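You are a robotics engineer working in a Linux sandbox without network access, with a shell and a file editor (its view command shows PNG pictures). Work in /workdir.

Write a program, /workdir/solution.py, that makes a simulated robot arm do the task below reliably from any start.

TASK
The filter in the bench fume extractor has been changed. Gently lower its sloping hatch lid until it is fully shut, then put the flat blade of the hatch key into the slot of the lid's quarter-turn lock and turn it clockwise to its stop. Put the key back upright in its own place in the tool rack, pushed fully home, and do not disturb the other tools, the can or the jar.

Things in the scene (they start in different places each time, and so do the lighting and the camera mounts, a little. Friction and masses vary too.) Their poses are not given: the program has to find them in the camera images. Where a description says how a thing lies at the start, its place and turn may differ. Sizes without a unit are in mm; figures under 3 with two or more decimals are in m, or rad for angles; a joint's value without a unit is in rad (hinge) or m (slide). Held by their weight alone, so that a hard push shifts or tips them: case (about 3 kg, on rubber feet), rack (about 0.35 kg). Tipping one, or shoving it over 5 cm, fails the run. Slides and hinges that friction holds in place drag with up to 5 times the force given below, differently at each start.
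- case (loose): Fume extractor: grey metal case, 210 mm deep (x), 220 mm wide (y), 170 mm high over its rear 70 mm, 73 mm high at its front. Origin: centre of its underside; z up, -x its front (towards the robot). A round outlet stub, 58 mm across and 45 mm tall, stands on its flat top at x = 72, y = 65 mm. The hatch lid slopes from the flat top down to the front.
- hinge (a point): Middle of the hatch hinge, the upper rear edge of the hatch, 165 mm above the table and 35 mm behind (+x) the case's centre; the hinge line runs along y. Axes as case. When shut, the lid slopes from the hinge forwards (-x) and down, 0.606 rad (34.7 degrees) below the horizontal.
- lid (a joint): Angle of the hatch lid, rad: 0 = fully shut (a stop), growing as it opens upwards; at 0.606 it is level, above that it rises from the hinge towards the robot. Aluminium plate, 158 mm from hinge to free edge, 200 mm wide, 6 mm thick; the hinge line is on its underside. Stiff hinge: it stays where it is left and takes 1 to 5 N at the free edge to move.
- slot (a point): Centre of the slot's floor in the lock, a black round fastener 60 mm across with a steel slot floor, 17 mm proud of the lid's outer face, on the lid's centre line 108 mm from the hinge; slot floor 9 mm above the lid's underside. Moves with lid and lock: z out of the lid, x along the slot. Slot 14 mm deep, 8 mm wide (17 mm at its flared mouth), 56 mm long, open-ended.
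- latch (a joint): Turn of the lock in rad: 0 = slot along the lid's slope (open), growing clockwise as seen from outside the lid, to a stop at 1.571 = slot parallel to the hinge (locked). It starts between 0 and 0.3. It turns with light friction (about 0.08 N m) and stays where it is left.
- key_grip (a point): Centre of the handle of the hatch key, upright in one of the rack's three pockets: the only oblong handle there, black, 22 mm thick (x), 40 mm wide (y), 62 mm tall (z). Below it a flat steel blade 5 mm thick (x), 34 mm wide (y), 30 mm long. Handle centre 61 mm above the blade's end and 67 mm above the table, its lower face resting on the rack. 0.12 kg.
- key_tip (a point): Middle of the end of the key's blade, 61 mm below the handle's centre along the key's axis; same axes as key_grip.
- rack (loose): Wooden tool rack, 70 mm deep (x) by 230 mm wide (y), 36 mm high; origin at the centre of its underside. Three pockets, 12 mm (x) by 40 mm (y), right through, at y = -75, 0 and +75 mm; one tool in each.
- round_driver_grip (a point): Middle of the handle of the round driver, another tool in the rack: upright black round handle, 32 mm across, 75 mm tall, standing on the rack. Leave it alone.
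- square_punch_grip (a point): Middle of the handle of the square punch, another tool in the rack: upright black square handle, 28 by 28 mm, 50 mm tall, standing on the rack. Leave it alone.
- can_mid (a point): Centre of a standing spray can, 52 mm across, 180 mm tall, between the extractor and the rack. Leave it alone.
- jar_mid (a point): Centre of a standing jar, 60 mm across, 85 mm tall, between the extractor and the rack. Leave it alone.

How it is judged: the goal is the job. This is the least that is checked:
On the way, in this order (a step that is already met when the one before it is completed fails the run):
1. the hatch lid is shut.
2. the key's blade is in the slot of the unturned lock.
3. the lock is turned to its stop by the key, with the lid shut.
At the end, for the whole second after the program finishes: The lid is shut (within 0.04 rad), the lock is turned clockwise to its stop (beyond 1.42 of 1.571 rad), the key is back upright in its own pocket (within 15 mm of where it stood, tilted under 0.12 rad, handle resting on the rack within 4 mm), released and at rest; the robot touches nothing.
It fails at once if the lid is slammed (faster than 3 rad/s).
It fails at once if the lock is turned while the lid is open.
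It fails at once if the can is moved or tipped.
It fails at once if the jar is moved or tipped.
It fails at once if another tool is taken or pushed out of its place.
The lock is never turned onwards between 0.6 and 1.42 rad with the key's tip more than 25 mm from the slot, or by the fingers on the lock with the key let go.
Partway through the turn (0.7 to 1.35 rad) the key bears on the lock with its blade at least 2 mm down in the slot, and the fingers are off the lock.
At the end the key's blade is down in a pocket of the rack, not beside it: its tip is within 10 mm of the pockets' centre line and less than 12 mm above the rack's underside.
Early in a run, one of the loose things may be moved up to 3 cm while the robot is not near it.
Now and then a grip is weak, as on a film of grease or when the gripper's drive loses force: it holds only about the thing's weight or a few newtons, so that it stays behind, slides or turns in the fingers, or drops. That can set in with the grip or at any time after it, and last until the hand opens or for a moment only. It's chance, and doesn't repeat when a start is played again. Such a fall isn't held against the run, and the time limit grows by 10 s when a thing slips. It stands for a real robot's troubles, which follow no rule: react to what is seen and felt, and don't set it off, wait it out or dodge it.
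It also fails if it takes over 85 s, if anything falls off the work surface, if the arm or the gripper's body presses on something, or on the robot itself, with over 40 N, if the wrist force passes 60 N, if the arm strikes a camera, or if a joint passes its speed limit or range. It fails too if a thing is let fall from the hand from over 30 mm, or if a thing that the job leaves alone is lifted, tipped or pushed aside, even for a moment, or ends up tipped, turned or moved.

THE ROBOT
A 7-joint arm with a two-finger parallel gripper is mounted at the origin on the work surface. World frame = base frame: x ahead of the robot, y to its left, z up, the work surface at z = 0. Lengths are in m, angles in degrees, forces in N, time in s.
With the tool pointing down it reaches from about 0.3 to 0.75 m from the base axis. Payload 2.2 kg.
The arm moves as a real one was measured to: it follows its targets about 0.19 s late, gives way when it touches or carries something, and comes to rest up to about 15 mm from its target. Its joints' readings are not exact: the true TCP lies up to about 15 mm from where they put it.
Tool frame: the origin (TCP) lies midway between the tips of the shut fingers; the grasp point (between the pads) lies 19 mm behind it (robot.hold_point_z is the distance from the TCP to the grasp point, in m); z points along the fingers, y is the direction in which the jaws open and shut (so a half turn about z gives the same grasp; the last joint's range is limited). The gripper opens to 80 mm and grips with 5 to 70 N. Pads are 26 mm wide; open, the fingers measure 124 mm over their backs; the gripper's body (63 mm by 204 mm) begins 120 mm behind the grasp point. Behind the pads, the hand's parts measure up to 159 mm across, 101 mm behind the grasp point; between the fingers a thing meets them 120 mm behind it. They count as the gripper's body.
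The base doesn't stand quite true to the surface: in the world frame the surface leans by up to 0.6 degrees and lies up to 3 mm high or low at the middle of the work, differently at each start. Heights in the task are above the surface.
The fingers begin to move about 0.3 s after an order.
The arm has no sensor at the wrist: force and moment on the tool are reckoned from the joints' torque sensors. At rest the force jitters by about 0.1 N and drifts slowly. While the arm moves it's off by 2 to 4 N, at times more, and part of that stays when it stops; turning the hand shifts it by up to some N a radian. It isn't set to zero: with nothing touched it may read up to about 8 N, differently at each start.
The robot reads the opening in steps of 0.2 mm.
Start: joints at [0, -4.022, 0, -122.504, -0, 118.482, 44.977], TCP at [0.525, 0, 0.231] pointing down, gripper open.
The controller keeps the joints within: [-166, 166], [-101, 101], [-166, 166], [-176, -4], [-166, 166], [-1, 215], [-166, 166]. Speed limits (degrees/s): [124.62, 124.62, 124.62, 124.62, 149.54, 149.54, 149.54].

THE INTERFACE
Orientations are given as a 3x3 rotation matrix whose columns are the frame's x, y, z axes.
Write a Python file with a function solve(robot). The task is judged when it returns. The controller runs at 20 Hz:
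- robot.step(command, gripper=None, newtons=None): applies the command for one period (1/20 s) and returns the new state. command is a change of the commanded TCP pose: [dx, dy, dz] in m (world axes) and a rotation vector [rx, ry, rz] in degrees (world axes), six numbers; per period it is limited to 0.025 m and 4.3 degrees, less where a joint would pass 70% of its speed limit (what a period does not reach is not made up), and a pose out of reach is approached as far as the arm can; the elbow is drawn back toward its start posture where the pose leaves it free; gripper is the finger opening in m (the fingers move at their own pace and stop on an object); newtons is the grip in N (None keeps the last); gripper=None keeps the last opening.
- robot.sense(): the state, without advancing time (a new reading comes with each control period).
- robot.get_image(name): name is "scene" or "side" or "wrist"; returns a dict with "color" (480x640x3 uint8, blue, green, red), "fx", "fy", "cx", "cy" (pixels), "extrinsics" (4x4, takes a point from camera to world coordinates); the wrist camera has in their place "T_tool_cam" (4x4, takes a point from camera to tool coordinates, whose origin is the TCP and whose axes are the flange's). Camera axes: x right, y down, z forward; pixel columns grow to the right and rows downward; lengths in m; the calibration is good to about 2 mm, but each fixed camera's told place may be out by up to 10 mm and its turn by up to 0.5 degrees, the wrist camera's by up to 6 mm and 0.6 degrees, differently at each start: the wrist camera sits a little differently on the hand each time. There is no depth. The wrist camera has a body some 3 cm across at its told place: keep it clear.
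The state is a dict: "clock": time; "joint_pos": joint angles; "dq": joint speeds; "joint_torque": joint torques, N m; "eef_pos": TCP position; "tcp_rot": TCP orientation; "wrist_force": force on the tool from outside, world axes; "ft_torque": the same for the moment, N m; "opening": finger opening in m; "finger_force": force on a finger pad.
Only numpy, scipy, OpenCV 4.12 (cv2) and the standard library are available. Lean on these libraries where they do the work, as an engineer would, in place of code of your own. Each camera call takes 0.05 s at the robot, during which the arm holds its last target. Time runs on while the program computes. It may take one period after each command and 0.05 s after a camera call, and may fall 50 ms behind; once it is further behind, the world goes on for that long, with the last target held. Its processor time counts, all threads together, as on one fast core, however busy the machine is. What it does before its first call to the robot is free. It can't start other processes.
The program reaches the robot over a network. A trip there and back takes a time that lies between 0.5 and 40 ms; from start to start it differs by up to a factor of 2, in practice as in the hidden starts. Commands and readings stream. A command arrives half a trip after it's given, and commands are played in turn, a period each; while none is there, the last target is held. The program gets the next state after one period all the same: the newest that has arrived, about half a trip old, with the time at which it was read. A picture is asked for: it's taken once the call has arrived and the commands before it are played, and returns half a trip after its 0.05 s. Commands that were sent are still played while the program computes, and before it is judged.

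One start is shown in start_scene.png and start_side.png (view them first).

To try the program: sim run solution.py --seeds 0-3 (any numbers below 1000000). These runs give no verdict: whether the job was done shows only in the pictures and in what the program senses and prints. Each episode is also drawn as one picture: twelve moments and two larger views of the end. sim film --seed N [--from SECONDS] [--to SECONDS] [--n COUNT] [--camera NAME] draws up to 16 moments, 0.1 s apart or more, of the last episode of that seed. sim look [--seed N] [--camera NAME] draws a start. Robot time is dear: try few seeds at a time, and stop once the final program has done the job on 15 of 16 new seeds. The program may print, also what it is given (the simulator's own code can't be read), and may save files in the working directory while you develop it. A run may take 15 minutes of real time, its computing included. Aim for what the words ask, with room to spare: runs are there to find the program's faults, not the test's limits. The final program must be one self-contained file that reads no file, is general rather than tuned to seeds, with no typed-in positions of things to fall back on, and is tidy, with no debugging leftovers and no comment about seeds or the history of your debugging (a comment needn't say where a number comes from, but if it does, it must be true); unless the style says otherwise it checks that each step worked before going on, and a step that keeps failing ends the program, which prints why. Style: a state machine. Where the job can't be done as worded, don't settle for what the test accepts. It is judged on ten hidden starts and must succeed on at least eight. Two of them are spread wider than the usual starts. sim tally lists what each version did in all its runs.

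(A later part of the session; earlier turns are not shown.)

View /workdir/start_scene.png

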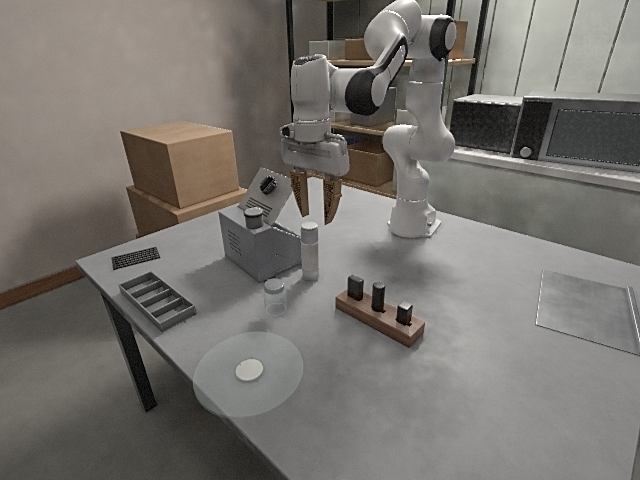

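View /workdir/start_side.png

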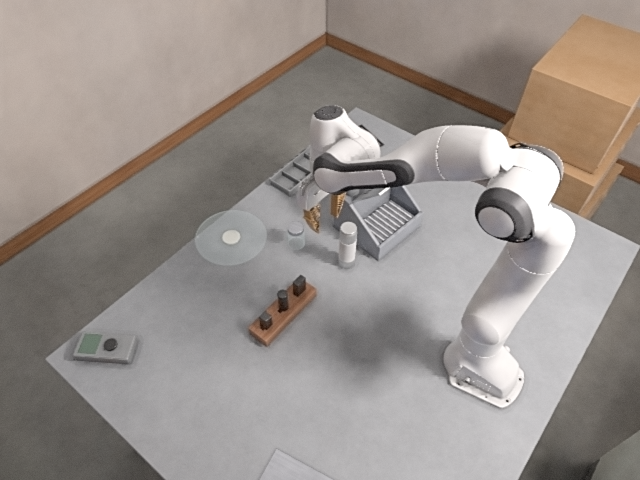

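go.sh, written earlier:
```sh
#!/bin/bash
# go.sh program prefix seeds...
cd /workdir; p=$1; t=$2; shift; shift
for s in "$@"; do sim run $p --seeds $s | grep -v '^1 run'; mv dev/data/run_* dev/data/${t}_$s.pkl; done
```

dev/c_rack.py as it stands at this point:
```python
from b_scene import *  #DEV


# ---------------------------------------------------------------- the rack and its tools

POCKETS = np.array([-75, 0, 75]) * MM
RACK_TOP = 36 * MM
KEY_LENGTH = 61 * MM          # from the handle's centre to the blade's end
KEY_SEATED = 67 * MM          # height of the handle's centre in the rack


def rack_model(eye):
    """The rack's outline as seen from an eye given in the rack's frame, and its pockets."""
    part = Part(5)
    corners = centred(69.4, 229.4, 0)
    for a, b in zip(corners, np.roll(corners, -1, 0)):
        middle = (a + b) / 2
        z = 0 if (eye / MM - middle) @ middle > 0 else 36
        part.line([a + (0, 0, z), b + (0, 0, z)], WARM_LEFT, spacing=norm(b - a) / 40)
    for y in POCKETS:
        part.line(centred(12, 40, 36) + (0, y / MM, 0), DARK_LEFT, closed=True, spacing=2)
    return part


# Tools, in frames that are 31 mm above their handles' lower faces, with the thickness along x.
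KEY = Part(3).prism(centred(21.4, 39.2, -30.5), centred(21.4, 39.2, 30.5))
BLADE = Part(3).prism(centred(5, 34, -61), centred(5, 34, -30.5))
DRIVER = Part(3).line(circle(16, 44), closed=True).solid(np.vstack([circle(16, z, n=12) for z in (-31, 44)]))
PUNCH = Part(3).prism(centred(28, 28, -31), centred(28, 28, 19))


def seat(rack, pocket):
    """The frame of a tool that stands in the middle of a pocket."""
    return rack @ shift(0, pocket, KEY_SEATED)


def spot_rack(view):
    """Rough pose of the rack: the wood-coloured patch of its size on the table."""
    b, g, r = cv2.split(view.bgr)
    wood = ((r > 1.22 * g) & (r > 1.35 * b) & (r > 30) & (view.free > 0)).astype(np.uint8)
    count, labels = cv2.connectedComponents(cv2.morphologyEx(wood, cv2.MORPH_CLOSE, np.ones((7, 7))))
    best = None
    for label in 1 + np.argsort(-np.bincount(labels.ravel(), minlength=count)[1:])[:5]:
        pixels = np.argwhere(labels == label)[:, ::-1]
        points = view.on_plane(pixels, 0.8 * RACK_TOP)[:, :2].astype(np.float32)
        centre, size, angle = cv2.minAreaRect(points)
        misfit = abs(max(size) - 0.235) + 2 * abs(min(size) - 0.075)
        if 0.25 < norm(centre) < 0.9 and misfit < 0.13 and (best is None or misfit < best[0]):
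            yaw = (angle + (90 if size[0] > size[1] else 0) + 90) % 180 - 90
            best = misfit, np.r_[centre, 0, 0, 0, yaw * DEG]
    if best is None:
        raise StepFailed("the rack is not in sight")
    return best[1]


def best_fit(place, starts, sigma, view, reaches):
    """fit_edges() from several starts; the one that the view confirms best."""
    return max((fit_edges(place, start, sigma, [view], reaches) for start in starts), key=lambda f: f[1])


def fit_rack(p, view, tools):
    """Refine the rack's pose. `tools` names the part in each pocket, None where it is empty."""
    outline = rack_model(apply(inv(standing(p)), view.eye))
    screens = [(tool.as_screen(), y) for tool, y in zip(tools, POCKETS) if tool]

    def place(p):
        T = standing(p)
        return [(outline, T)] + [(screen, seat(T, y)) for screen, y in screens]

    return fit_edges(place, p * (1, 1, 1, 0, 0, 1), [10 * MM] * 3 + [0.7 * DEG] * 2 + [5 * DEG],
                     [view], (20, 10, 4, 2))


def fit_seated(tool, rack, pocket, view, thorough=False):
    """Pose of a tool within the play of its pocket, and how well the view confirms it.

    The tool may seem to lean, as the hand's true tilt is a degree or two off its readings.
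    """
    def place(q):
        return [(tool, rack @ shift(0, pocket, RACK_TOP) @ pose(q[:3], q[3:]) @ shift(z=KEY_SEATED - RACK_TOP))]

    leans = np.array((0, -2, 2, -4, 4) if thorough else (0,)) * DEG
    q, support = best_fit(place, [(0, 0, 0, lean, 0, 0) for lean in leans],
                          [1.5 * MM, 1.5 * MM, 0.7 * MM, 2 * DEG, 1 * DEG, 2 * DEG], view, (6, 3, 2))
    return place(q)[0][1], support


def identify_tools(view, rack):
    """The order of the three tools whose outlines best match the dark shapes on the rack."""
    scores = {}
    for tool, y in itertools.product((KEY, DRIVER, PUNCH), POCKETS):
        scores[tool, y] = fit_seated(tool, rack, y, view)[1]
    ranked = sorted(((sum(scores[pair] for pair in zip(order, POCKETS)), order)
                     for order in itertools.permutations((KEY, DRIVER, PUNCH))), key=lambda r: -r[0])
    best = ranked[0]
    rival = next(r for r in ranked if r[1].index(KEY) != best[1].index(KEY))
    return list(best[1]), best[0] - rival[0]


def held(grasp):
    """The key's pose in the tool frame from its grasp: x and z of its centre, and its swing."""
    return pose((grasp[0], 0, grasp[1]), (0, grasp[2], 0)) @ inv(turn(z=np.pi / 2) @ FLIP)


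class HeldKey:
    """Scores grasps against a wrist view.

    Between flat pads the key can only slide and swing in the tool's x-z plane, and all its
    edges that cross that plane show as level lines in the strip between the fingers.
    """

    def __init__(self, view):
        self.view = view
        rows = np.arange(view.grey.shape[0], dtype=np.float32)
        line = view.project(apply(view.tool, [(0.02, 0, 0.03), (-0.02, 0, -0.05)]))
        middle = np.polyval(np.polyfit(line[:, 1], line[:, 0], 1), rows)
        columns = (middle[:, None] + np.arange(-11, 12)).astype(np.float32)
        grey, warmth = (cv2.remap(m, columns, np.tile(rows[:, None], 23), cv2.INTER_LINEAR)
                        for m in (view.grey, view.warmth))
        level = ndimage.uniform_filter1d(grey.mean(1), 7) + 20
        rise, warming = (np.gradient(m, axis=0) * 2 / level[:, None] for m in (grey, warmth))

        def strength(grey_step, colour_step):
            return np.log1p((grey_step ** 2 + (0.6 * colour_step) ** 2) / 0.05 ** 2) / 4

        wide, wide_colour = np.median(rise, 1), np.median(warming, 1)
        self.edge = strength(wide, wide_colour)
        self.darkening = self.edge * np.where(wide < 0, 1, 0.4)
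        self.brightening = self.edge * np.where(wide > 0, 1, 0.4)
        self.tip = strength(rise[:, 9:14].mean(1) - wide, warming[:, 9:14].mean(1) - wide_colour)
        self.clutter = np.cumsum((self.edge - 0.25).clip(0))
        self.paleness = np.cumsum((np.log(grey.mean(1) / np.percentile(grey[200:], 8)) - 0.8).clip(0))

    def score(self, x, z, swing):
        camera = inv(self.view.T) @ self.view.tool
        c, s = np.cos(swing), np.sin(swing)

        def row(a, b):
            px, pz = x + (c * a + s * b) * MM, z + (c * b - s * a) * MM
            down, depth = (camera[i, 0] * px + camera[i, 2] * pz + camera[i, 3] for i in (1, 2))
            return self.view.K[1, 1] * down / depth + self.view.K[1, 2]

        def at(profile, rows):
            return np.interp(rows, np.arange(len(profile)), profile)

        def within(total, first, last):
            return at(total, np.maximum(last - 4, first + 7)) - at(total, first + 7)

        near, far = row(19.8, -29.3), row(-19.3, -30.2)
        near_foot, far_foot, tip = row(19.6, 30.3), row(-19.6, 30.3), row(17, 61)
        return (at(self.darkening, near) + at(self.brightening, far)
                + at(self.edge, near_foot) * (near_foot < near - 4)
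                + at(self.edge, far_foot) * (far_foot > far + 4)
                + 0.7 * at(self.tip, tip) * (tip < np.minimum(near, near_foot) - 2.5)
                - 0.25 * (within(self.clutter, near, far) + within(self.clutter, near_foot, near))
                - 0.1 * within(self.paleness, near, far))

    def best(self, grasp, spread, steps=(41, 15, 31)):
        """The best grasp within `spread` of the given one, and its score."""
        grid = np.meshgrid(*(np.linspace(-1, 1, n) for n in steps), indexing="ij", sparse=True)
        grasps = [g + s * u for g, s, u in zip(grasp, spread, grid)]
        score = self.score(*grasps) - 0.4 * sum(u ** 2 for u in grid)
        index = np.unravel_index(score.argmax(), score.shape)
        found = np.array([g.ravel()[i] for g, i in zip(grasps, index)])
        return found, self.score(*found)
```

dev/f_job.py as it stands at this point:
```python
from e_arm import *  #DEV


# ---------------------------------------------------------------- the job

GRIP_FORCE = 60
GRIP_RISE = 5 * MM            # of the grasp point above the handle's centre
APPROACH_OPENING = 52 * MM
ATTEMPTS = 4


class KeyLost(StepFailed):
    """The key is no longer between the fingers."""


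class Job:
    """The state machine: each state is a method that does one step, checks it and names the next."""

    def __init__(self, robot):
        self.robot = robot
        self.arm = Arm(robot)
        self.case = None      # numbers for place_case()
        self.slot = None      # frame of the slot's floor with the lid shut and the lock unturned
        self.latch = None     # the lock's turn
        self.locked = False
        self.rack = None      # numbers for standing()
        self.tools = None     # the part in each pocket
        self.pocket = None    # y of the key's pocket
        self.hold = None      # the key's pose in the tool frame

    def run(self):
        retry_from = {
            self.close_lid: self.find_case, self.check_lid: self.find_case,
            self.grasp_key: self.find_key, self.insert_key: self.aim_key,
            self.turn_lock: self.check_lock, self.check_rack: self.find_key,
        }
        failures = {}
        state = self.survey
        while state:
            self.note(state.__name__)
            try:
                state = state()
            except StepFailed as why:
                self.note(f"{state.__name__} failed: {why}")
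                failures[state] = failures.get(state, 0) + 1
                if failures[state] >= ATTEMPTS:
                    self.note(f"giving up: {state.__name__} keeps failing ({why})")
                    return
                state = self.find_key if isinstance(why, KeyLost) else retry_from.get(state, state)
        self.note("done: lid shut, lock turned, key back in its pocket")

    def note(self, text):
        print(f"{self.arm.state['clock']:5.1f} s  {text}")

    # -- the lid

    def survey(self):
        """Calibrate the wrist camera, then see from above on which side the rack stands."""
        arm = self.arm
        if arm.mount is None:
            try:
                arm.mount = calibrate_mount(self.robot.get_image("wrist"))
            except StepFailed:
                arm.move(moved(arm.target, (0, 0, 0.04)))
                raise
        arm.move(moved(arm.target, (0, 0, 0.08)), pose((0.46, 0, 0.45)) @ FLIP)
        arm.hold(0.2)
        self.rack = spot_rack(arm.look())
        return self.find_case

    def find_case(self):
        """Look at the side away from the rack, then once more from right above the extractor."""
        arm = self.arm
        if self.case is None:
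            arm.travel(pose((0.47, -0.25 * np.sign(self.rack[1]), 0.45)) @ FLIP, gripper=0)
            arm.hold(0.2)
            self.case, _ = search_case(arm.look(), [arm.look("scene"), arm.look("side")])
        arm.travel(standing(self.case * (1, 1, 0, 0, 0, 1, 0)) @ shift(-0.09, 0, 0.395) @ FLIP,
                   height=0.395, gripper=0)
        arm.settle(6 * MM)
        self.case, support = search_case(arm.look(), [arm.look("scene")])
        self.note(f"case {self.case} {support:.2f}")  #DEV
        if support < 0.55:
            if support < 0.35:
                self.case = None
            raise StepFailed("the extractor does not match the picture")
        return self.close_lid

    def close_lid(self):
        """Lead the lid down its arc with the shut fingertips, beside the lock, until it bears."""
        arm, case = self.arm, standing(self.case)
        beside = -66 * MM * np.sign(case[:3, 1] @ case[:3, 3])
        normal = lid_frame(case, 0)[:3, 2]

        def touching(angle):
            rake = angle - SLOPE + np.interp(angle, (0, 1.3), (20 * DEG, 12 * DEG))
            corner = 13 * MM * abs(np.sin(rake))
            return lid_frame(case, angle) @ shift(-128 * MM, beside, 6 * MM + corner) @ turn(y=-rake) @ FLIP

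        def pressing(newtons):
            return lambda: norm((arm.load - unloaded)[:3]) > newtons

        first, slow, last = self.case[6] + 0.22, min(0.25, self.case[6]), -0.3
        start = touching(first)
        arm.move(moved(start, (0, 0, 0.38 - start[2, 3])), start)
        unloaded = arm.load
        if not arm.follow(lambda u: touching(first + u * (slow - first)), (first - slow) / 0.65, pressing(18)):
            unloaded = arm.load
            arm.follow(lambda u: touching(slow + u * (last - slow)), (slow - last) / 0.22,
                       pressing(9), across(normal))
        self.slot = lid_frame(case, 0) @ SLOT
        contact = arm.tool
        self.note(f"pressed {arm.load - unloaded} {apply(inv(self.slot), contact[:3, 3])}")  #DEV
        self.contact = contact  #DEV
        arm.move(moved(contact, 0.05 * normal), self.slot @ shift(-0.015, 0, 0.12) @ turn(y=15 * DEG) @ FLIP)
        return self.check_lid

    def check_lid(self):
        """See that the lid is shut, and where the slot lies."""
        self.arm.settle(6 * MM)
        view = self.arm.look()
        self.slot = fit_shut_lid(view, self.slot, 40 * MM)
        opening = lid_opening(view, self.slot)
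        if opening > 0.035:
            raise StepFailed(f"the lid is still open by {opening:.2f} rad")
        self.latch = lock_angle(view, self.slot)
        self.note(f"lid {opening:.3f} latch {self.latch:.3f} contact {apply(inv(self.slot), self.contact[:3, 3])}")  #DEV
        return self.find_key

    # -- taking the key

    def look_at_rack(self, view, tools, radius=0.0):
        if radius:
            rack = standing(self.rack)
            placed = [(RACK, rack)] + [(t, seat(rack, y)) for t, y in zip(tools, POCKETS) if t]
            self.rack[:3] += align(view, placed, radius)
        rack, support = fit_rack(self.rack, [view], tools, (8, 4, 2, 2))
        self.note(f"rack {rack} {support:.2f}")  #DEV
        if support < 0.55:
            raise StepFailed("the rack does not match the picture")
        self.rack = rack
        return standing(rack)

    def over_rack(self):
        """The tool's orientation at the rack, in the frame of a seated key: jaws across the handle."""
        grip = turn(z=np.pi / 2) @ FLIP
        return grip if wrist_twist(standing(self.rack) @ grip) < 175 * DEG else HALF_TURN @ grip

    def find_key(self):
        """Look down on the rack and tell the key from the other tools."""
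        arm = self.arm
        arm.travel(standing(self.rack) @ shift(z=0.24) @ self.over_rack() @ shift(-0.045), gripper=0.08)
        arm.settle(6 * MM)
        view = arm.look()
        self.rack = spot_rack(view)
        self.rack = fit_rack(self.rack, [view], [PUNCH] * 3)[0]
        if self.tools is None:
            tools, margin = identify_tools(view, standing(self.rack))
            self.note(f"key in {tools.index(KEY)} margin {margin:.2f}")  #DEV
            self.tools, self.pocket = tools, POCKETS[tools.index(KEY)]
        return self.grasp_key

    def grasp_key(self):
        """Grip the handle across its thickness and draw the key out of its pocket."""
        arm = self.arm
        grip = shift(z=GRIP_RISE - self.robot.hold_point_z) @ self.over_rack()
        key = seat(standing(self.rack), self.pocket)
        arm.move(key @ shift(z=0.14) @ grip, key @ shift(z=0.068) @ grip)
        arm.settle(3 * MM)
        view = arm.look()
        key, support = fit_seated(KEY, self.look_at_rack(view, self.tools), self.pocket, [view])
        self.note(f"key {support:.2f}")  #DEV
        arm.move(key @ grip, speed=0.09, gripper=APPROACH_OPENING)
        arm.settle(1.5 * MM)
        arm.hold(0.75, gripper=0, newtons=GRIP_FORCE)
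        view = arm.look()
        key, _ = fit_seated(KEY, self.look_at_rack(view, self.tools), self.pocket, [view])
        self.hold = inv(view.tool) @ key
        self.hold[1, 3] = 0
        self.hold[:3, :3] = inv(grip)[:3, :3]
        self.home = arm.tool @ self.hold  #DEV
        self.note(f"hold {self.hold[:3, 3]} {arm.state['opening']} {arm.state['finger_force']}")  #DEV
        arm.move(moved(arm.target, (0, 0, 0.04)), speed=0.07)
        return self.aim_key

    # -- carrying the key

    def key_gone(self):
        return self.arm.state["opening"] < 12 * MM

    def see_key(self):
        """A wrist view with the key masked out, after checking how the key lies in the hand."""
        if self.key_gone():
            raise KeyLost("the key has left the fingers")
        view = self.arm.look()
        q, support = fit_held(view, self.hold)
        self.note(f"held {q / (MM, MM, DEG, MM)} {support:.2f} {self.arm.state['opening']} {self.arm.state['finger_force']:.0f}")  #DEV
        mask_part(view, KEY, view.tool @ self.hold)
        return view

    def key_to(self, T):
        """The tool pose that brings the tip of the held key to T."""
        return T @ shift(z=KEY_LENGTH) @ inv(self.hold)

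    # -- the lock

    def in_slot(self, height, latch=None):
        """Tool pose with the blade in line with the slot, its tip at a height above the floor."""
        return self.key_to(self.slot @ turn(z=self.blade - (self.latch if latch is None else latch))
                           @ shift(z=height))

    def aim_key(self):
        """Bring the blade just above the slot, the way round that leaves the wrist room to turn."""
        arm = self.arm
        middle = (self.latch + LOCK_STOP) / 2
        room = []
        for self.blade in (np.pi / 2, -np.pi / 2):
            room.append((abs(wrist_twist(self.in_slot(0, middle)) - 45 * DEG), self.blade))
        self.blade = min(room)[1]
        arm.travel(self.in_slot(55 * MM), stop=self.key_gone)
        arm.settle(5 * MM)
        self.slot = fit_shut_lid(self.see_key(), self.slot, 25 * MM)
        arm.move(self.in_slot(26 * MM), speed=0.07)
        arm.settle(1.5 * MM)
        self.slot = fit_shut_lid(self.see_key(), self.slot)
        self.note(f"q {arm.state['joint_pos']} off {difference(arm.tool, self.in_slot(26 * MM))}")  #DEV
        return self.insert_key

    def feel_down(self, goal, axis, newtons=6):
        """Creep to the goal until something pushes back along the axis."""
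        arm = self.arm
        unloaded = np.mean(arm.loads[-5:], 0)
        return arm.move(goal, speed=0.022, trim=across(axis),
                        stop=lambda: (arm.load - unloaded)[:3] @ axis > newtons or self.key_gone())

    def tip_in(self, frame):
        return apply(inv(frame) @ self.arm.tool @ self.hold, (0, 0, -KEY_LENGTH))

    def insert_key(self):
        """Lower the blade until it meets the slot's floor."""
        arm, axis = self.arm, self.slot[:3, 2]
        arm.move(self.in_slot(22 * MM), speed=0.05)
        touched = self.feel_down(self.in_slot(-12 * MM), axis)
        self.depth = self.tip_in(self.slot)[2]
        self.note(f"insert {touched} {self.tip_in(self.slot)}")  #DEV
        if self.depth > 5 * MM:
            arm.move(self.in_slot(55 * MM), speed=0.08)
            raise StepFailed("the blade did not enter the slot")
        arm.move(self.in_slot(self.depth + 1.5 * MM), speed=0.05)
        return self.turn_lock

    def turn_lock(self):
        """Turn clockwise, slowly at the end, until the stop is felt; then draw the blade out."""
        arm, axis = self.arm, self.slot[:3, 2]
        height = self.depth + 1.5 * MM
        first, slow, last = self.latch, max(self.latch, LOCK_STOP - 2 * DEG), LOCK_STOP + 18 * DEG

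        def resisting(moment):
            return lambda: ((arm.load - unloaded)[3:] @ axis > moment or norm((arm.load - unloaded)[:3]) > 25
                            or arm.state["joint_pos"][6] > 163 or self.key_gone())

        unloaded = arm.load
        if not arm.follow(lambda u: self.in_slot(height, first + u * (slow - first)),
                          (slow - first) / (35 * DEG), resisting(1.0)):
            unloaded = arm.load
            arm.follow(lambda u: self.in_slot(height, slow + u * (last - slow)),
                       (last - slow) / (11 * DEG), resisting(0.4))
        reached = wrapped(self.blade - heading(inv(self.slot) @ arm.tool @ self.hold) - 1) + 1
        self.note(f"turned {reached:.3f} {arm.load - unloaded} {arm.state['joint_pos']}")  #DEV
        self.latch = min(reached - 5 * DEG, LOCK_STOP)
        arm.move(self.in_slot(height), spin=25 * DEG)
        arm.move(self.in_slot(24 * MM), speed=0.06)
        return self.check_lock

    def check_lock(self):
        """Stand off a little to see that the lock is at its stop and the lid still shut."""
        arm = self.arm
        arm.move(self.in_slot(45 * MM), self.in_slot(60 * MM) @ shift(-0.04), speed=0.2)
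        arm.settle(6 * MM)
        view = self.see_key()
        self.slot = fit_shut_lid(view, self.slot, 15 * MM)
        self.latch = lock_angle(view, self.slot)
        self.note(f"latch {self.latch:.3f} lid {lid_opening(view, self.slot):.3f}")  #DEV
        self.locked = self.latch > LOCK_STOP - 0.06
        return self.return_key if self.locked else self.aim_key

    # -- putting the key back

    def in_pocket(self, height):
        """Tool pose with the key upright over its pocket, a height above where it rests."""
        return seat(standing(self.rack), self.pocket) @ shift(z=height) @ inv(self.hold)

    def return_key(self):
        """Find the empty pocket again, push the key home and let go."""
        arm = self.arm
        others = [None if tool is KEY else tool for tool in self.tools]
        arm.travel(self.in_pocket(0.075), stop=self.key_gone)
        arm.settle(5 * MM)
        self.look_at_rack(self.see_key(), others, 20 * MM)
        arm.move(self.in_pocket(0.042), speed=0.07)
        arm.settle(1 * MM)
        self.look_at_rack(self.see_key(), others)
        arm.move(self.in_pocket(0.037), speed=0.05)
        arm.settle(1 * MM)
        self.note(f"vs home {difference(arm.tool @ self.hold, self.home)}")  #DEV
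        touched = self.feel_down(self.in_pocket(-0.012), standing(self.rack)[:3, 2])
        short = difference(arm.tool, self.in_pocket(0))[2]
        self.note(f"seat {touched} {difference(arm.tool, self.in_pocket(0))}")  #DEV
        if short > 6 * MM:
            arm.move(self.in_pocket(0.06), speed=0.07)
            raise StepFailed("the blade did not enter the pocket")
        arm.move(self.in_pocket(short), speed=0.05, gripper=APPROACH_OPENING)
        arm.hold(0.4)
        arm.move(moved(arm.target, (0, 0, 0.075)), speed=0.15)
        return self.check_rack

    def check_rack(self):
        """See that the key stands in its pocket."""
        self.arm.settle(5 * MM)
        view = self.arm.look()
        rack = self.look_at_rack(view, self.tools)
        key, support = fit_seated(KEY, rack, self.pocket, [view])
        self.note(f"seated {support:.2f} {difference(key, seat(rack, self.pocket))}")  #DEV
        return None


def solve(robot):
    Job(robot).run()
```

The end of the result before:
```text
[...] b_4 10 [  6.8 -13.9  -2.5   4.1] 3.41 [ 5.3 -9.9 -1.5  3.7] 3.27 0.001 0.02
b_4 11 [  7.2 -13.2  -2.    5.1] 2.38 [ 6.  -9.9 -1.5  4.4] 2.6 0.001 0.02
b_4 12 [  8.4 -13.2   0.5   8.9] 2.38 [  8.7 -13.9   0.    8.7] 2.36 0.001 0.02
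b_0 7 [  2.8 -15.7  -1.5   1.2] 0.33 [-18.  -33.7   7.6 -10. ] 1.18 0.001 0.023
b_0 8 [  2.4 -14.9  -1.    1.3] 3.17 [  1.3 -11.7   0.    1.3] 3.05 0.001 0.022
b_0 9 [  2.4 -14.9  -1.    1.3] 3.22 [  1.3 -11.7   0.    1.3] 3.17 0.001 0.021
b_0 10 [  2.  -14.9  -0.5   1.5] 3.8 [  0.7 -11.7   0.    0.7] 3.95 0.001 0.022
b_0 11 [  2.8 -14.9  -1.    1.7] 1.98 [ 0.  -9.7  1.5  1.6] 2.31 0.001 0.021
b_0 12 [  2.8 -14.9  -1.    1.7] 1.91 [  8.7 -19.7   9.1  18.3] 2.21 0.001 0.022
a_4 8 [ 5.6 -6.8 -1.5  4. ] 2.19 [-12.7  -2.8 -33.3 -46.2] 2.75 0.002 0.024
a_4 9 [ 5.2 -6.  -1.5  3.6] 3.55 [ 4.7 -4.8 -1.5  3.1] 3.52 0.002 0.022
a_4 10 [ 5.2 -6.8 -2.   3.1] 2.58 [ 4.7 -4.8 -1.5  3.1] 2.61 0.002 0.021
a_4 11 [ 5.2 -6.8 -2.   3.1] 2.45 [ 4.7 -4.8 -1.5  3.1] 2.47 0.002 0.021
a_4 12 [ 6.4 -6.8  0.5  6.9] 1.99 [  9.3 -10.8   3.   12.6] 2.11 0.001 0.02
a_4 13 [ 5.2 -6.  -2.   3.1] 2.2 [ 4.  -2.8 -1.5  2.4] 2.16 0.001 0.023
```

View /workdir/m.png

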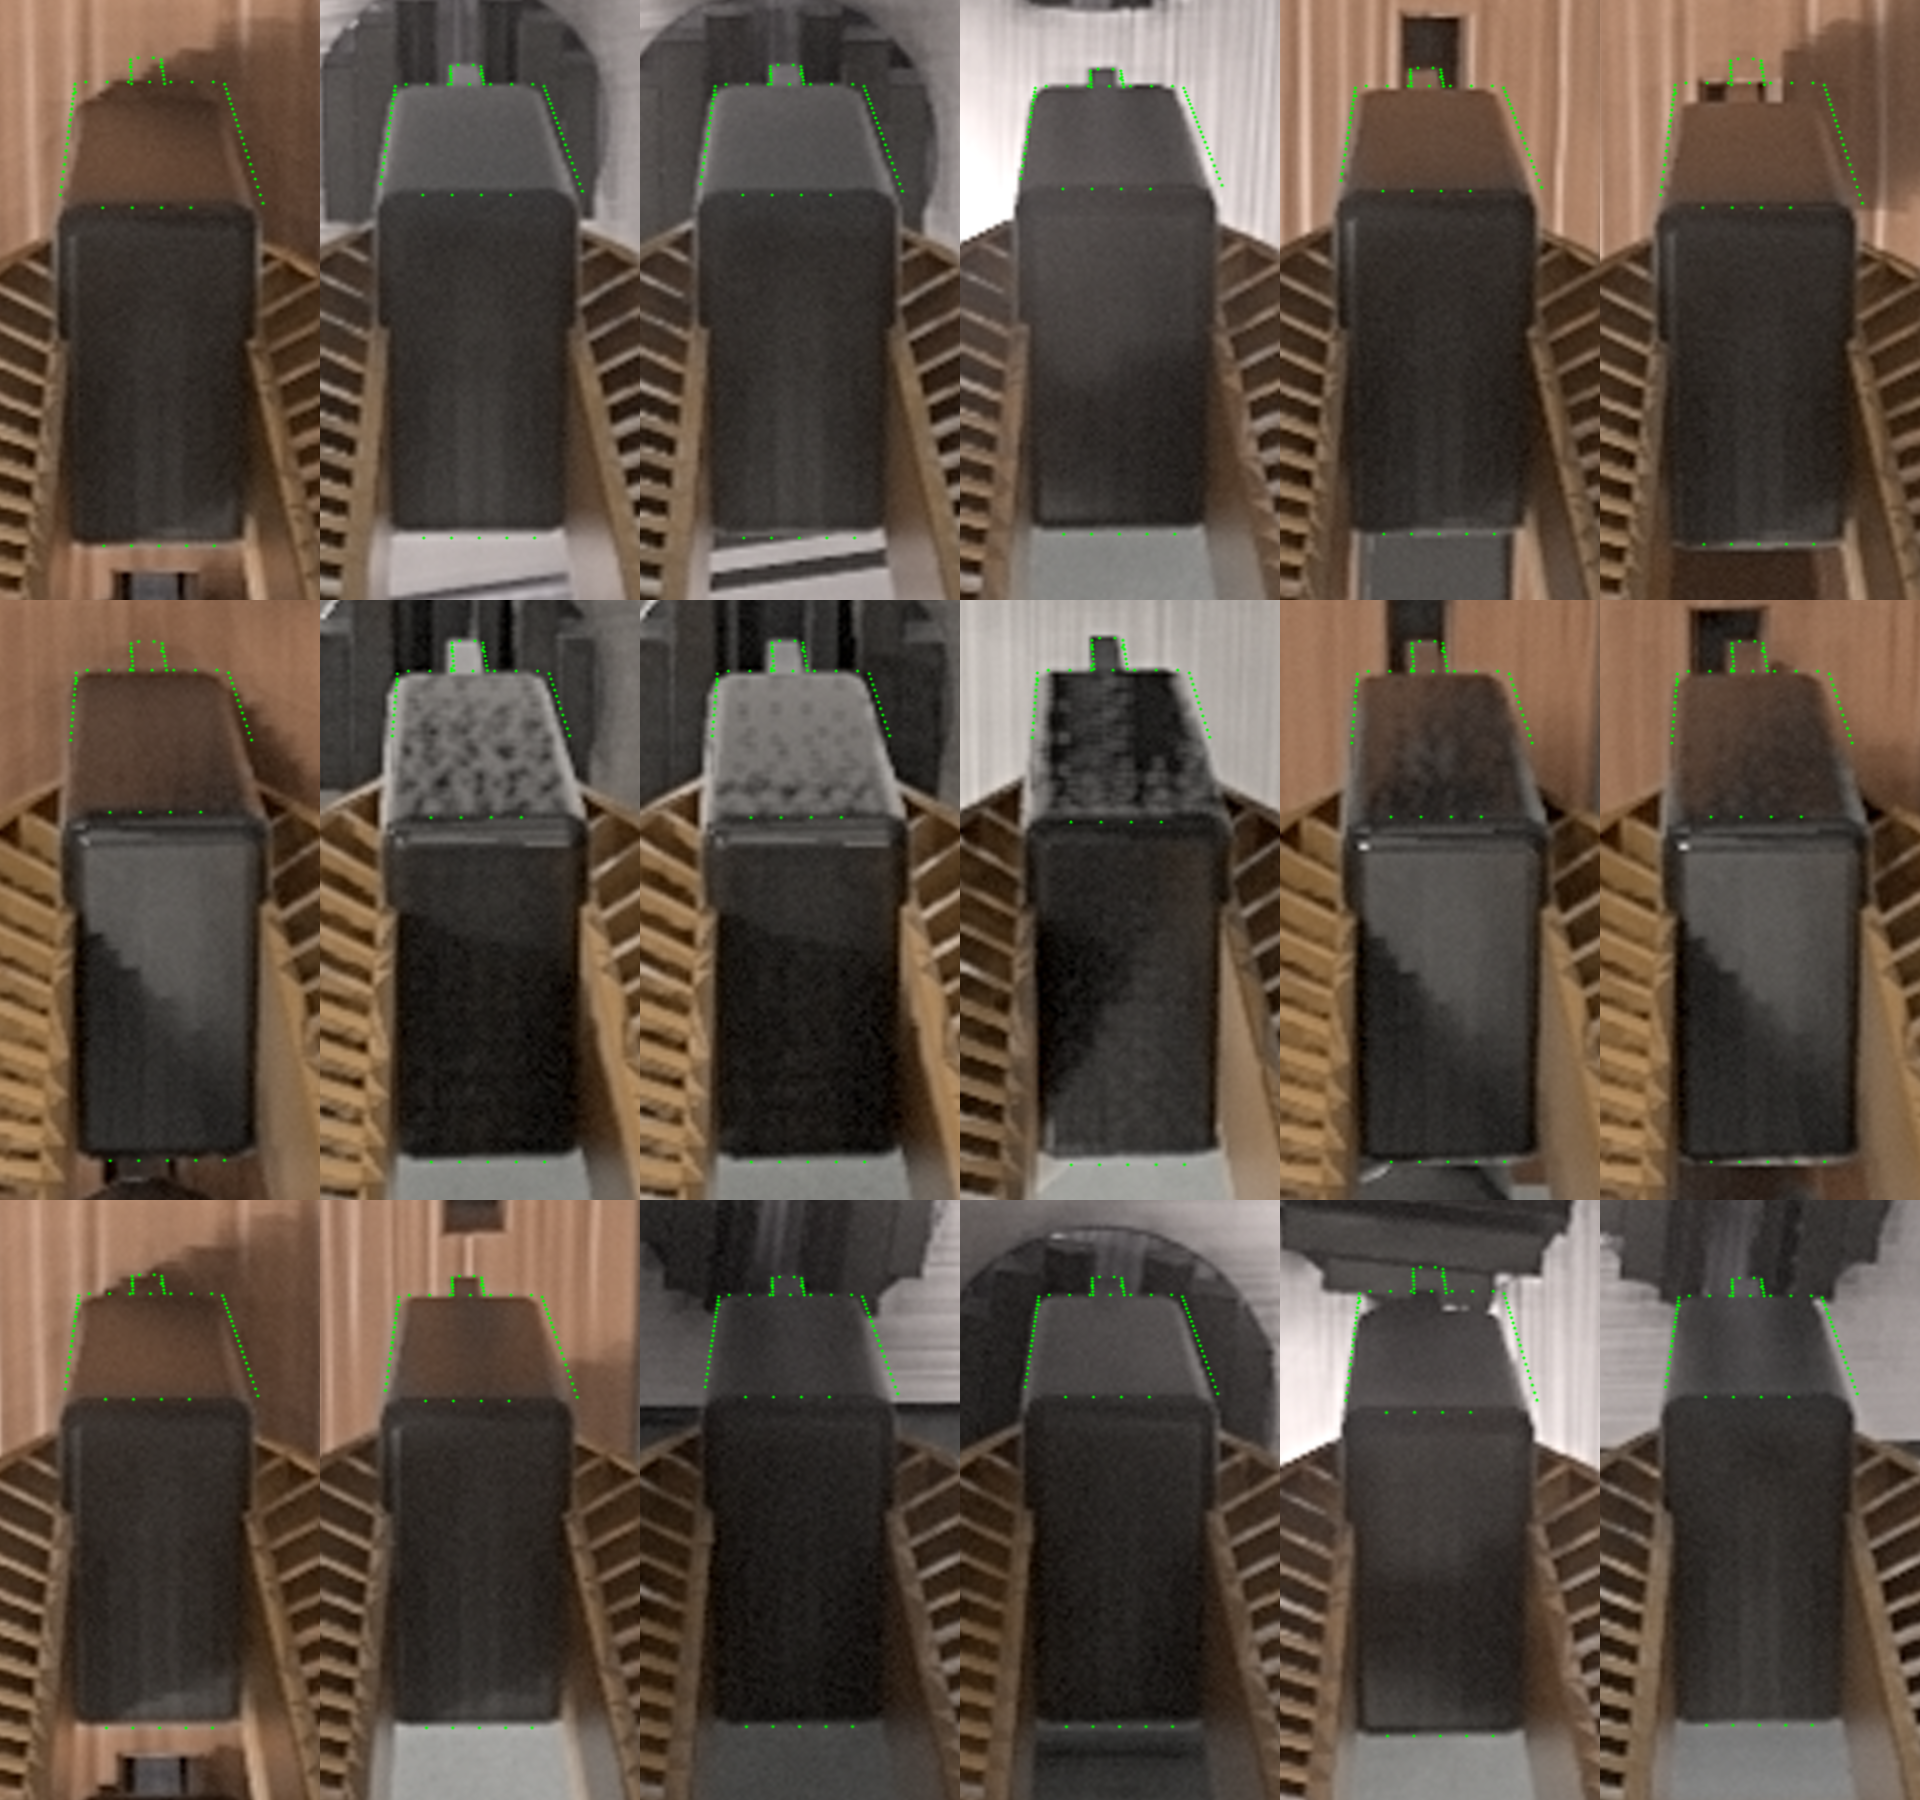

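```bash
cd /workdir/dev; python3 - <<'E'
s=open('c_rack.py').read()
s=s.replace("        self.paleness = np.cumsum((np.log(grey.mean(1) / np.percentile(grey[200:], 8)) - 0.8).clip(0))\n","")
s=s.replace("""
                - 0.1 * within(self.paleness, near, far))""",")").replace("row(-19.3, -30.2)","row(-18.7, -30)")
s=s.replace("""        def within(total, first, last):
            return at(total, np.maximum(last - 4, first + 7)) - at(total, first + 7)""","""        def clutter(first, last):
            return at(self.clutter, np.maximum(last - 5, first + 11)) - at(self.clutter, first + 11)""")
s=s.replace("0.25 * (within(self.clutter, near, far) + within(self.clutter, near_foot, near))","0.25 * (clutter(near, far) + clutter(near_foot, near))")
a=s.index("    def best(")
s=s[:a]+'''
def best_grasp(sights, grasp, spread, steps=(49, 9, 29)):
    """The grasp within `spread` of the given one that best fits the HeldKey sights, and its score."""
    grid = np.meshgrid(*(np.linspace(-1, 1, n) for n in steps), indexing="ij", sparse=True)
    grasps = [g + s * u for g, s, u in zip(grasp, spread, grid)]
    score = sum(sight.score(*grasps) for sight in sights) / len(sights)
    index = np.unravel_index((score - 0.3 * sum(u ** 2 for u in grid)).argmax(), score.shape)
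    return np.array([g.ravel()[i] for g, i in zip(grasps, index)]), score[index]
'''
open('c_rack.py','w').write(s)

s=open('f_job.py').read()
s=s.replace("GRIP_RISE = 5 * MM ","GRIP_RISE = 1 * MM ")
s=s.replace("""        self.hold = None      # the key's pose in the tool frame
""","""        self.grasp = None     # numbers for held()
        self.grasp_prior = None
        self.sights = []      # views of the held key since it last moved in the hand
""")
a=s.index("    def look_at_rack");b=s.index("    def over_rack")
s=s[:a]+'''    def look_at_rack(self, view, tools):
        rack, support = fit_rack(self.rack, view, tools)
        self.note(f"rack {rack} {support:.2f}")  #DEV
        if support < 0.55:
            rack, support = fit_rack(spot_rack(view), view, tools)
        if support < 0.55:
            raise StepFailed("the rack does not match the picture")
        self.rack = rack
        return standing(rack)

'''+s[b:]
s=s.replace("fit_rack(self.rack, [view], [PUNCH] * 3)[0]","fit_rack(self.rack, view, [PUNCH] * 3)[0]")
a=s.index("        key, support = fit_seated(KEY, self.look_at_rack");b=s.index("    def key_to")
s=s[:a]+'''        rack = self.look_at_rack(view, self.tools)
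        key, support = fit_seated(KEY, rack, self.pocket, view, thorough=True)
        self.note(f"key {support:.2f} {difference(key, seat(rack, self.pocket))}")  #DEV
        arm.move(pose(key[:3, 3]) @ turn(z=self.rack[5]) @ grip, speed=0.09, gripper=APPROACH_OPENING)
        arm.settle(2 * MM)
        arm.hold(0.7, gripper=0, newtons=GRIP_FORCE)
        view = arm.look()
        key = seat(self.look_at_rack(view, self.tools), self.pocket)
        x, _, z = apply(inv(view.tool), key[:3, 3])
        self.grasp_prior = np.array([x, z, 0]), np.array([7 * MM, 1.5 * MM, 6 * DEG])
        self.sights = [HeldKey(view)]
        self.grasp, score = best_grasp(self.sights, *self.grasp_prior)
        self.note(f"grasp {self.grasp_prior[0] / MM} {self.grasp / (MM, MM, DEG)} {score:.2f} {arm.state['opening']} {arm.state['finger_force']}")  #DEV
        arm.move(moved(arm.target, (0, 0, 0.042)), speed=0.06)
        self.see_key()
        return self.aim_key

    # -- carrying the key

    @property
    def hold(self):
        """The key's pose in the tool frame."""
        return held(self.grasp)

    def key_gone(self):
        return self.arm.state["opening"] < 12 * MM

    def see_key(self):
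        """A wrist view with the key masked out, after checking how the key lies in the hand."""
        if self.key_gone():
            raise KeyLost("the key has left the fingers")
        view = self.arm.look()
        sight = HeldKey(view)
        _, staying = best_grasp([sight], *self.grasp_prior)
        elsewhere, score = best_grasp([sight], *ANY_GRASP)
        if score > staying + 0.9:
            self.note("the key has slipped in the fingers")
            self.grasp_prior, self.sights = (elsewhere, np.array([4 * MM, 5 * MM, 4 * DEG])), []
        self.sights.append(sight)
        self.grasp, _ = best_grasp(self.sights, *self.grasp_prior)
        self.note(f"held {self.grasp / (MM, MM, DEG)} {sight.score(*self.grasp):.2f} {staying:.2f} | {elsewhere / (MM, MM, DEG)} {score:.2f} {self.arm.state['opening']} {self.arm.state['finger_force']:.0f}")  #DEV
        for part in (KEY, BLADE):
            mask_part(view, part, view.tool @ self.hold)
        return view

'''+s[b:]
s=s.replace("ATTEMPTS = 4","ATTEMPTS = 4\nANY_GRASP = (0, -8 * MM, 0), (22 * MM, 32 * MM, 50 * DEG), (67, 33, 67)")
s=s.replace(", others, 20 * MM)",", others)").replace("self.pocket, [view])","self.pocket, view, thorough=True)")
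s=s.replace("""        self.note(f"vs home {difference(arm.tool @ self.hold, self.home)}")  #DEV\n""","")
s=s.replace("""        return seat(standing(self.rack), self.pocket) @ shift(z=height) @ inv(self.hold)""","""        return seat(standing(self.rack), self.pocket) @ shift(z=height) @ self.facing @ inv(self.hold)""")
s=s.replace("""        others = [None if""","""        self.facing = self.over_rack() @ held((0, 0, 0))
        others = [None if""")
s=s.replace("""        arm.move(self.in_pocket(0.042), speed=0.07)
        arm.settle(1 * MM)
        self.look_at_rack(self.see_key(), others)
        arm.move(self.in_pocket(0.037), speed=0.05)
        arm.settle(1 * MM)
""","""        arm.move(self.in_pocket(0.044), speed=0.06)
        arm.settle(2.5 * MM)
        self.look_at_rack(self.see_key(), others)
        arm.move(self.in_pocket(0.036), speed=0.02)
        arm.settle(1 * MM)
""")
s=s.replace("arm.move(self.in_slot(26 * MM), speed=0.07)\n        arm.settle(1.5 * MM)","arm.move(self.in_slot(26 * MM), speed=0.06)\n        arm.settle(2.5 * MM)")
s=s.replace("speed=0.022,","speed=0.025,").replace("self.in_slot(-12 * MM)","self.in_slot(-15 * MM)")
open('f_job.py','w').write(s)
E
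./go.sh dev/x3.py c 4 12 3 1 7
```

```text
seed 4: ran (50.58 s, 1.47 s of it while the program computed)
  peaks (forces smoothed over 0.04 s; joint_speed as a share of its limit): {'wrist_N': 18.97, 'joint_speed': 0.57}
  printed:
      0.0 s  survey
      1.3 s  find_case
      5.0 s  case [ 0.5691  0.3304  0.0072 -0.0073  0.0031 -0.1052  1.4605] 0.84
      5.0 s  close_lid
     10.3 s  pressed [-6.6685 -0.8877  6.6082 -0.4551  1.3763 -0.2794] [-0.02   -0.0665  0.0015]
     11.0 s  check_lid
     12.3 s  lid -0.007 latch 0.155 contact [-0.0202 -0.0751 -0.0038]
     12.3 s  find_key
     16.6 s  key in 1 margin 0.41
     16.6 s  grasp_key
     18.4 s  rack [ 0.5873 -0.2706  0.0112 -0.0075  0.0038 -0.418 ] 0.91
     18.4 s  key 0.84 [ 0.0006  0.0021 -0.0002 -0.063   0.0301 -0.0092]
     21.2 s  rack [ 0.5886 -0.2684  0.009  -0.002   0.0005 -0.4162] 0.89
     21.2 s  grasp [ -0.0367 -14.8792   0.    ] [  2.88   -14.8792  -1.7143] 2.05 0.01992 59.99697234285122
     22.2 s  held [  2.88   -14.8792  -1.7143] 2.04 2.15 | [ -1.3333 -26.      42.4242] 2.86 0.01992 60
     22.2 s  aim_key
     26.7 s  held [  2.88   -14.8792  -1.7143] 3.48 3.57 | [  3.3333 -16.      -1.5152] 3.57 0.01992 60
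     28.3 s  held [  2.88   -14.8792  -1.7143] 3.01 3.06 | [  3.3333 -16.      -1.5152] 2.96 0.01992 60
     28.3 s  q [  27.272    -2.1962   17.1014 -136.224   -49.7785  146.7709  -37.1556] off [0.0015 0.002  0.0012 0.0022 0.002  0.0011]
     28.3 s  insert_key
     30.2 s  insert True [ 0.0006  0.0015 -0.0001]
     30.7 s  turn_lock
     34.8 s  turned 1.753 [ 5.3057  1.1392 -9.2408  0.2899  0.0362  0.7634] [  41.5357    0.4937    0.4482 -137.5512  -60.0898  151.2439   62.6484]
     36.3 s  check_lock
     37.6 s  held [  2.5883 -14.5042  -2.1429] 3.10 3.46 | [  2.6667 -16.      -3.0303] 3.32 0.01992 60
     37.6 s  latch 1.580 lid -0.001
     37.6 s  return_key
     42.0 s  held [  2.5883 -14.5042  -2.1429] 2.47 2.63 | [  3.3333 -16.      -3.0303] 2.39 0.01992 60
     42.0 s  rack [ 0.5873 -0.2705  0.0094 -0.0018 -0.0004 -0.4182] 0.97
     43.2 s  held [  2.5883 -14.5042  -2.1429] 2.06 2.21 | [  2.     -26.      48.4848] 2.69 0.01992 60
     43.2 s  rack [ 0.5879 -0.2696  0.0089 -0.0022  0.0002 -0.4162] 0.93
     46.5 s  seat True [ 0.0008 -0.0004 -0.0002 -0.001  -0.0027 -0.0007]
     48.2 s  check_rack
     49.1 s  rack [ 0.5872 -0.2712  0.0105 -0.0088  0.0017 -0.4178] 0.92
     49.1 s  seated 0.89 [ 0.0004  0.     -0.0001 -0.0297  0.0223  0.0059]
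     49.1 s  done: lid shut, lock turned, key back in its pocket
seed 4 drawn, picture: /workdir/pics/film_19_4.png
seed 12: stopped at 25.02 s: the arm or the gripper's body pressed on something with over 40 N (25.02 s, 1.07 s of it while the program computed)
  peaks (forces smoothed over 0.04 s; joint_speed as a share of its limit): {'wrist_N': 21.95, 'joint_speed': 0.68}
  printed:
      0.0 s  survey
      1.3 s  find_case
      5.1 s  case [ 0.439  -0.1956  0.0046 -0.0047  0.0008 -0.5616  1.5423] 0.82
      5.1 s  close_lid
     10.6 s  pressed [-7.8794  4.6998  5.6475  1.3839  1.79   -0.0146] [-0.024  -0.0657 -0.002 ]
     11.3 s  check_lid
     12.3 s  lid -0.015 latch 0.260 contact [-0.0275 -0.0728 -0.0056]
     12.3 s  find_key
     15.9 s  key in 1 margin 0.70
     15.9 s  grasp_key
     18.3 s  rack [ 0.5921  0.3206  0.0069 -0.0022 -0.0033 -0.4108] 0.89
     18.3 s  key 0.65 [-0.0004  0.0007  0.     -0.0525  0.0045 -0.0377]
     20.8 s  rack [ 0.5911  0.3223  0.0069 -0.0033 -0.0011 -0.4069] 0.93
     20.8 s  grasp [  0.6419 -19.7794   0.    ] [ -0.5248 -19.7794  -1.7143] 1.78 0.01992 59.99995638572727
     21.8 s  held [ -0.2331 -19.7794  -0.8571] 2.43 2.43 | [  1.3333 -34.      48.4848] 2.71 0.01992 60
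     21.8 s  aim_key
seed 12 drawn, picture: /workdir/pics/film_20_12.png
seed 3: ran (51.65 s, 1.53 s of it while the program computed)
  peaks (forces smoothed over 0.04 s; joint_speed as a share of its limit): {'wrist_N': 17.81, 'joint_speed': 0.46}
  printed:
      0.0 s  survey
      1.3 s  find_case
      5.3 s  case [ 0.4336 -0.2311  0.0011 -0.0056  0.0009  0.3938  1.522 ] 0.79
      5.3 s  close_lid
     11.1 s  pressed [-9.3493 -5.1281  1.5069 -1.2636  2.5724 -0.1059] [-0.0234  0.066  -0.0118]
     11.9 s  check_lid
     13.1 s  lid -0.004 latch 0.140 contact [-0.0253  0.0602 -0.0072]
     13.1 s  find_key
     17.0 s  key in 0 margin 0.72
     17.0 s  grasp_key
     19.4 s  rack [ 0.4561  0.2611  0.0047 -0.0018 -0.0011 -0.272 ] 0.85
     19.4 s  key 0.80 [-0.0018  0.0007  0.     -0.0379  0.0043  0.0137]
     21.9 s  rack [ 0.4553  0.262   0.0039 -0.0003  0.0001 -0.2697] 0.76
     21.9 s  grasp [  0.0548 -18.1342   0.    ] [  2.0965 -17.7592   1.7143] 2.79 0.01992 59.997445446606434
     22.9 s  held [  1.2215 -17.7592  -0.4286] 2.53 2.56 | [  6.6667 -22.      10.6061] 2.95 0.01992 60
     22.9 s  aim_key
     27.0 s  held [  1.5131 -18.1342  -0.4286] 3.44 3.53 | [ -2.6667 -10.       3.0303] 3.52 0.01992 60
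     29.4 s  held [  1.5131 -18.1342  -0.4286] 3.58 3.71 | [ -2.6667 -10.       3.0303] 3.71 0.01992 60
     29.4 s  q [ -24.865   -23.5592  -28.8815 -157.8085   36.7908  141.7331  -51.5117] off [-0.0008 -0.003  -0.0012 -0.0113  0.0012 -0.008 ]
     29.4 s  insert_key
     31.2 s  insert True [ 0.0022 -0.0013  0.0019]
     31.8 s  turn_lock
     35.6 s  turned 1.712 [-0.9567 -1.6329 -0.114  -0.5421  0.1291  0.1748] [ -42.4345  -17.5423   -7.8643 -156.7636   50.8783  139.691    29.5267]
     36.9 s  check_lock
     38.3 s  held [  1.5131 -18.1342  -0.4286] 3.44 3.57 | [  0.6667 -16.       0.    ] 3.29 0.01992 60
     38.3 s  latch 1.580 lid 0.007
     38.3 s  return_key
     42.8 s  held [  1.2215 -17.7592  -0.4286] 2.57 2.55 | [ 13.3333 -32.      13.6364] 2.82 0.01992 60
     42.8 s  rack [ 0.4564  0.2613  0.0049  0.0006  0.0003 -0.2712] 0.82
     44.5 s  held [  1.2215 -17.7592  -0.4286] 2.49 2.49 | [  6.6667 -22.      10.6061] 2.82 0.01992 60
     44.5 s  rack [ 0.4565  0.2623  0.0046  0.0007 -0.0001 -0.2704] 0.73
     47.8 s  seat True [ 0.0004  0.0002 -0.001   0.0003 -0.0018 -0.0002]
     49.4 s  check_rack
     50.2 s  rack [ 0.4565  0.2611  0.005  -0.0004 -0.0009 -0.2726] 0.83
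     50.2 s  seated 0.79 [-0.0005 -0.0014  0.      0.0349 -0.0119  0.0044]
     50.2 s  done: lid shut, lock turned, key back in its pocket
seed 3 drawn, picture: /workdir/pics/film_21_3.png
seed 1: ran (50.73 s, 1.62 s of it while the program computed)
  peaks (forces smoothed over 0.04 s; joint_speed as a share of its limit): {'wrist_N': 12.7, 'joint_speed': 0.64}
  printed:
      0.0 s  survey
      1.3 s  find_case
      5.6 s  case [ 0.6245  0.2933  0.002  -0.0084 -0.0035  0.5565  1.5605] 0.79
      5.6 s  close_lid
     11.4 s  pressed [-7.8624 -4.7547  5.0784 -1.0516  1.9868  0.0361] [-0.021   0.0663 -0.0023]
     12.2 s  check_lid
     13.4 s  lid -0.006 latch 0.215 contact [-0.024  0.056 -0.004]
     13.4 s  find_key
     17.2 s  key in 0 margin 0.46
     17.2 s  grasp_key
     19.2 s  rack [ 0.5205 -0.2446  0.0059 -0.0042 -0.0005  0.5212] 0.81
     19.2 s  key 0.75 [ 0.0001  0.0011 -0.0001 -0.0447 -0.0129  0.0069]
     21.6 s  rack [ 0.5209 -0.2414  0.0055 -0.0032 -0.0015  0.5219] 0.74
     21.6 s  grasp [  2.3278 -19.05     0.    ] [  2.0362 -19.05     0.4286] 2.09 0.01992 59.99550381660811
     22.7 s  held [  1.7445 -19.05    -0.4286] 2.17 2.25 | [ 10.     -28.       7.5758] 2.52 0.01992 60
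     22.7 s  aim_key
     26.8 s  held [  1.7445 -19.425   -1.2857] 3.04 3.04 | [  2.     -20.      -1.5152] 3.05 0.01992 60
     28.3 s  held [  1.7445 -19.425   -1.2857] 2.85 2.85 | [  2.     -20.      -1.5152] 2.89 0.01992 60
     28.3 s  q [  28.9021   -2.4018    2.6922 -146.7336   44.7795  180.3274   10.9565] off [ 0.0026 -0.0004 -0.      0.0011 -0.0018  0.0005]
     28.3 s  insert_key
     30.1 s  insert True [0.0019 0.0007 0.0011]
     30.6 s  turn_lock
     34.4 s  turned 1.717 [ 1.3418  0.9183 -3.924  -0.128   0.0382  0.442 ] [  32.0487    1.9749   -0.6833 -145.1369   34.9601  181.7015  106.6478]
     35.7 s  check_lock
     37.1 s  held [  1.7445 -19.425   -1.2857] 2.83 2.83 | [  2.     -20.      -1.5152] 2.81 0.01992 60
     37.1 s  latch 1.580 lid 0.006
     37.1 s  return_key
     42.3 s  held [  1.7445 -19.425   -1.2857] 2.17 2.45 | [  0.6667 -18.       0.    ] 2.25 0.01992 60
     42.3 s  rack [ 0.5206 -0.2438  0.0064 -0.0023 -0.0016  0.5175] 0.84
     43.5 s  held [  1.7445 -19.425   -1.2857] 2.12 2.42 | [  1.3333 -18.       0.    ] 2.28 0.01992 60
     43.5 s  rack [ 0.5211 -0.2434  0.0055 -0.0024 -0.0013  0.5213] 0.77
     46.7 s  seat True [ 0.0009 -0.0004  0.0004 -0.0017 -0.003  -0.0005]
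     48.3 s  check_rack
     49.3 s  rack [ 0.5211 -0.2453  0.0053 -0.0019 -0.      0.5197] 0.86
     49.3 s  seated 0.81 [ 0.0004  0.0004  0.     -0.0366 -0.0109 -0.0014]
     49.3 s  done: lid shut, lock turned, key back in its pocket
seed 1 drawn, picture: /workdir/pics/film_22_1.png
seed 7: ran (48.13 s, 1.27 s of it while the program computed)
  peaks (forces smoothed over 0.04 s; joint_speed as a share of its limit): {'wrist_N': 15.35, 'joint_speed': 0.59}
  printed:
      0.0 s  survey
      1.3 s  find_case
      5.2 s  case [ 0.4553 -0.3688  0.0011 -0.0037  0.002  -0.6494  1.4885] 0.88
      5.2 s  close_lid
     10.8 s  pressed [-6.6927  4.2589  7.7452  0.7275  1.3449 -0.0794] [-0.0209  0.0657 -0.0023]
     11.5 s  check_lid
     12.6 s  lid -0.011 latch 0.140 contact [-0.0227  0.0544 -0.0046]
     12.6 s  find_key
     16.6 s  key in 0 margin 0.74
     16.6 s  grasp_key
     18.2 s  rack [ 0.6374  0.1715  0.0091 -0.0021 -0.0015  0.0091] 0.87
     18.2 s  key 0.75 [-0.001   0.0005 -0.0001 -0.0432 -0.0054 -0.0042]
     20.4 s  rack [ 0.6365  0.1736  0.0086 -0.0019  0.0001  0.0127] 0.76
     20.4 s  grasp [  1.3134 -18.5965   0.    ] [  3.3551 -19.3465   0.    ] 2.59 0.01992 59.99178926767854
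     21.4 s  held [  3.0634 -19.3465  -0.8571] 2.30 2.45 | [ 0.     -8.     22.7273] 2.72 0.01992 60
     21.4 s  aim_key
     25.1 s  held [  2.7718 -18.9715  -0.8571] 2.63 2.61 | [  2.     -18.      -1.5152] 2.33 0.01992 60
     26.7 s  held [  2.7718 -18.9715  -0.8571] 2.60 2.71 | [-18.     -16.     -37.8788] 2.91 0.01992 60
     26.7 s  q [ -30.4858  -20.0196  -16.2928 -165.0958  -37.7536  179.671  -100.6226] off [ 0.0015 -0.0025  0.0003 -0.0011  0.0085 -0.0015]
     26.7 s  insert_key
     28.4 s  insert True [-0.0014  0.0009  0.0008]
     28.9 s  turn_lock
     32.9 s  turned 1.734 [ 12.2555  -0.3135 -10.0262   0.8657  -1.5967   1.7557] [ -28.0279  -13.9419   -6.2263 -167.004    14.4446  188.9481  -49.2696]
     34.4 s  check_lock
     35.6 s  held [  2.4801 -18.5965  -1.2857] 2.58 2.64 | [  2.     -18.      -1.5152] 2.52 0.01992 60
     35.6 s  latch 1.580 lid -0.004
     35.6 s  return_key
     39.9 s  held [  2.4801 -18.5965  -1.2857] 2.62 2.68 | [  2. -18.   0.] 2.50 0.01992 60
     39.9 s  rack [ 0.6382  0.1716  0.0087 -0.0017  0.0007  0.0222] 0.89
     41.0 s  held [  2.4801 -18.5965  -1.2857] 2.34 2.38 | [ 11.3333 -30.       6.0606] 2.69 0.01992 60
     41.0 s  rack [ 0.638   0.1727  0.0086 -0.0014  0.0008  0.0215] 0.87
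     44.1 s  seat True [ 0.0004  0.0002  0.0001  0.0001 -0.0013 -0.0005]
     45.8 s  check_rack
     46.7 s  rack [ 0.638   0.1721  0.0095 -0.0034 -0.0002  0.0199] 0.93
     46.7 s  seated 0.87 [ 0.0003 -0.0007 -0.0001 -0.0349 -0.0009 -0.0009]
     46.7 s  done: lid shut, lock turned, key back in its pocket
seed 7 drawn, picture: /workdir/pics/film_23_7.png
```

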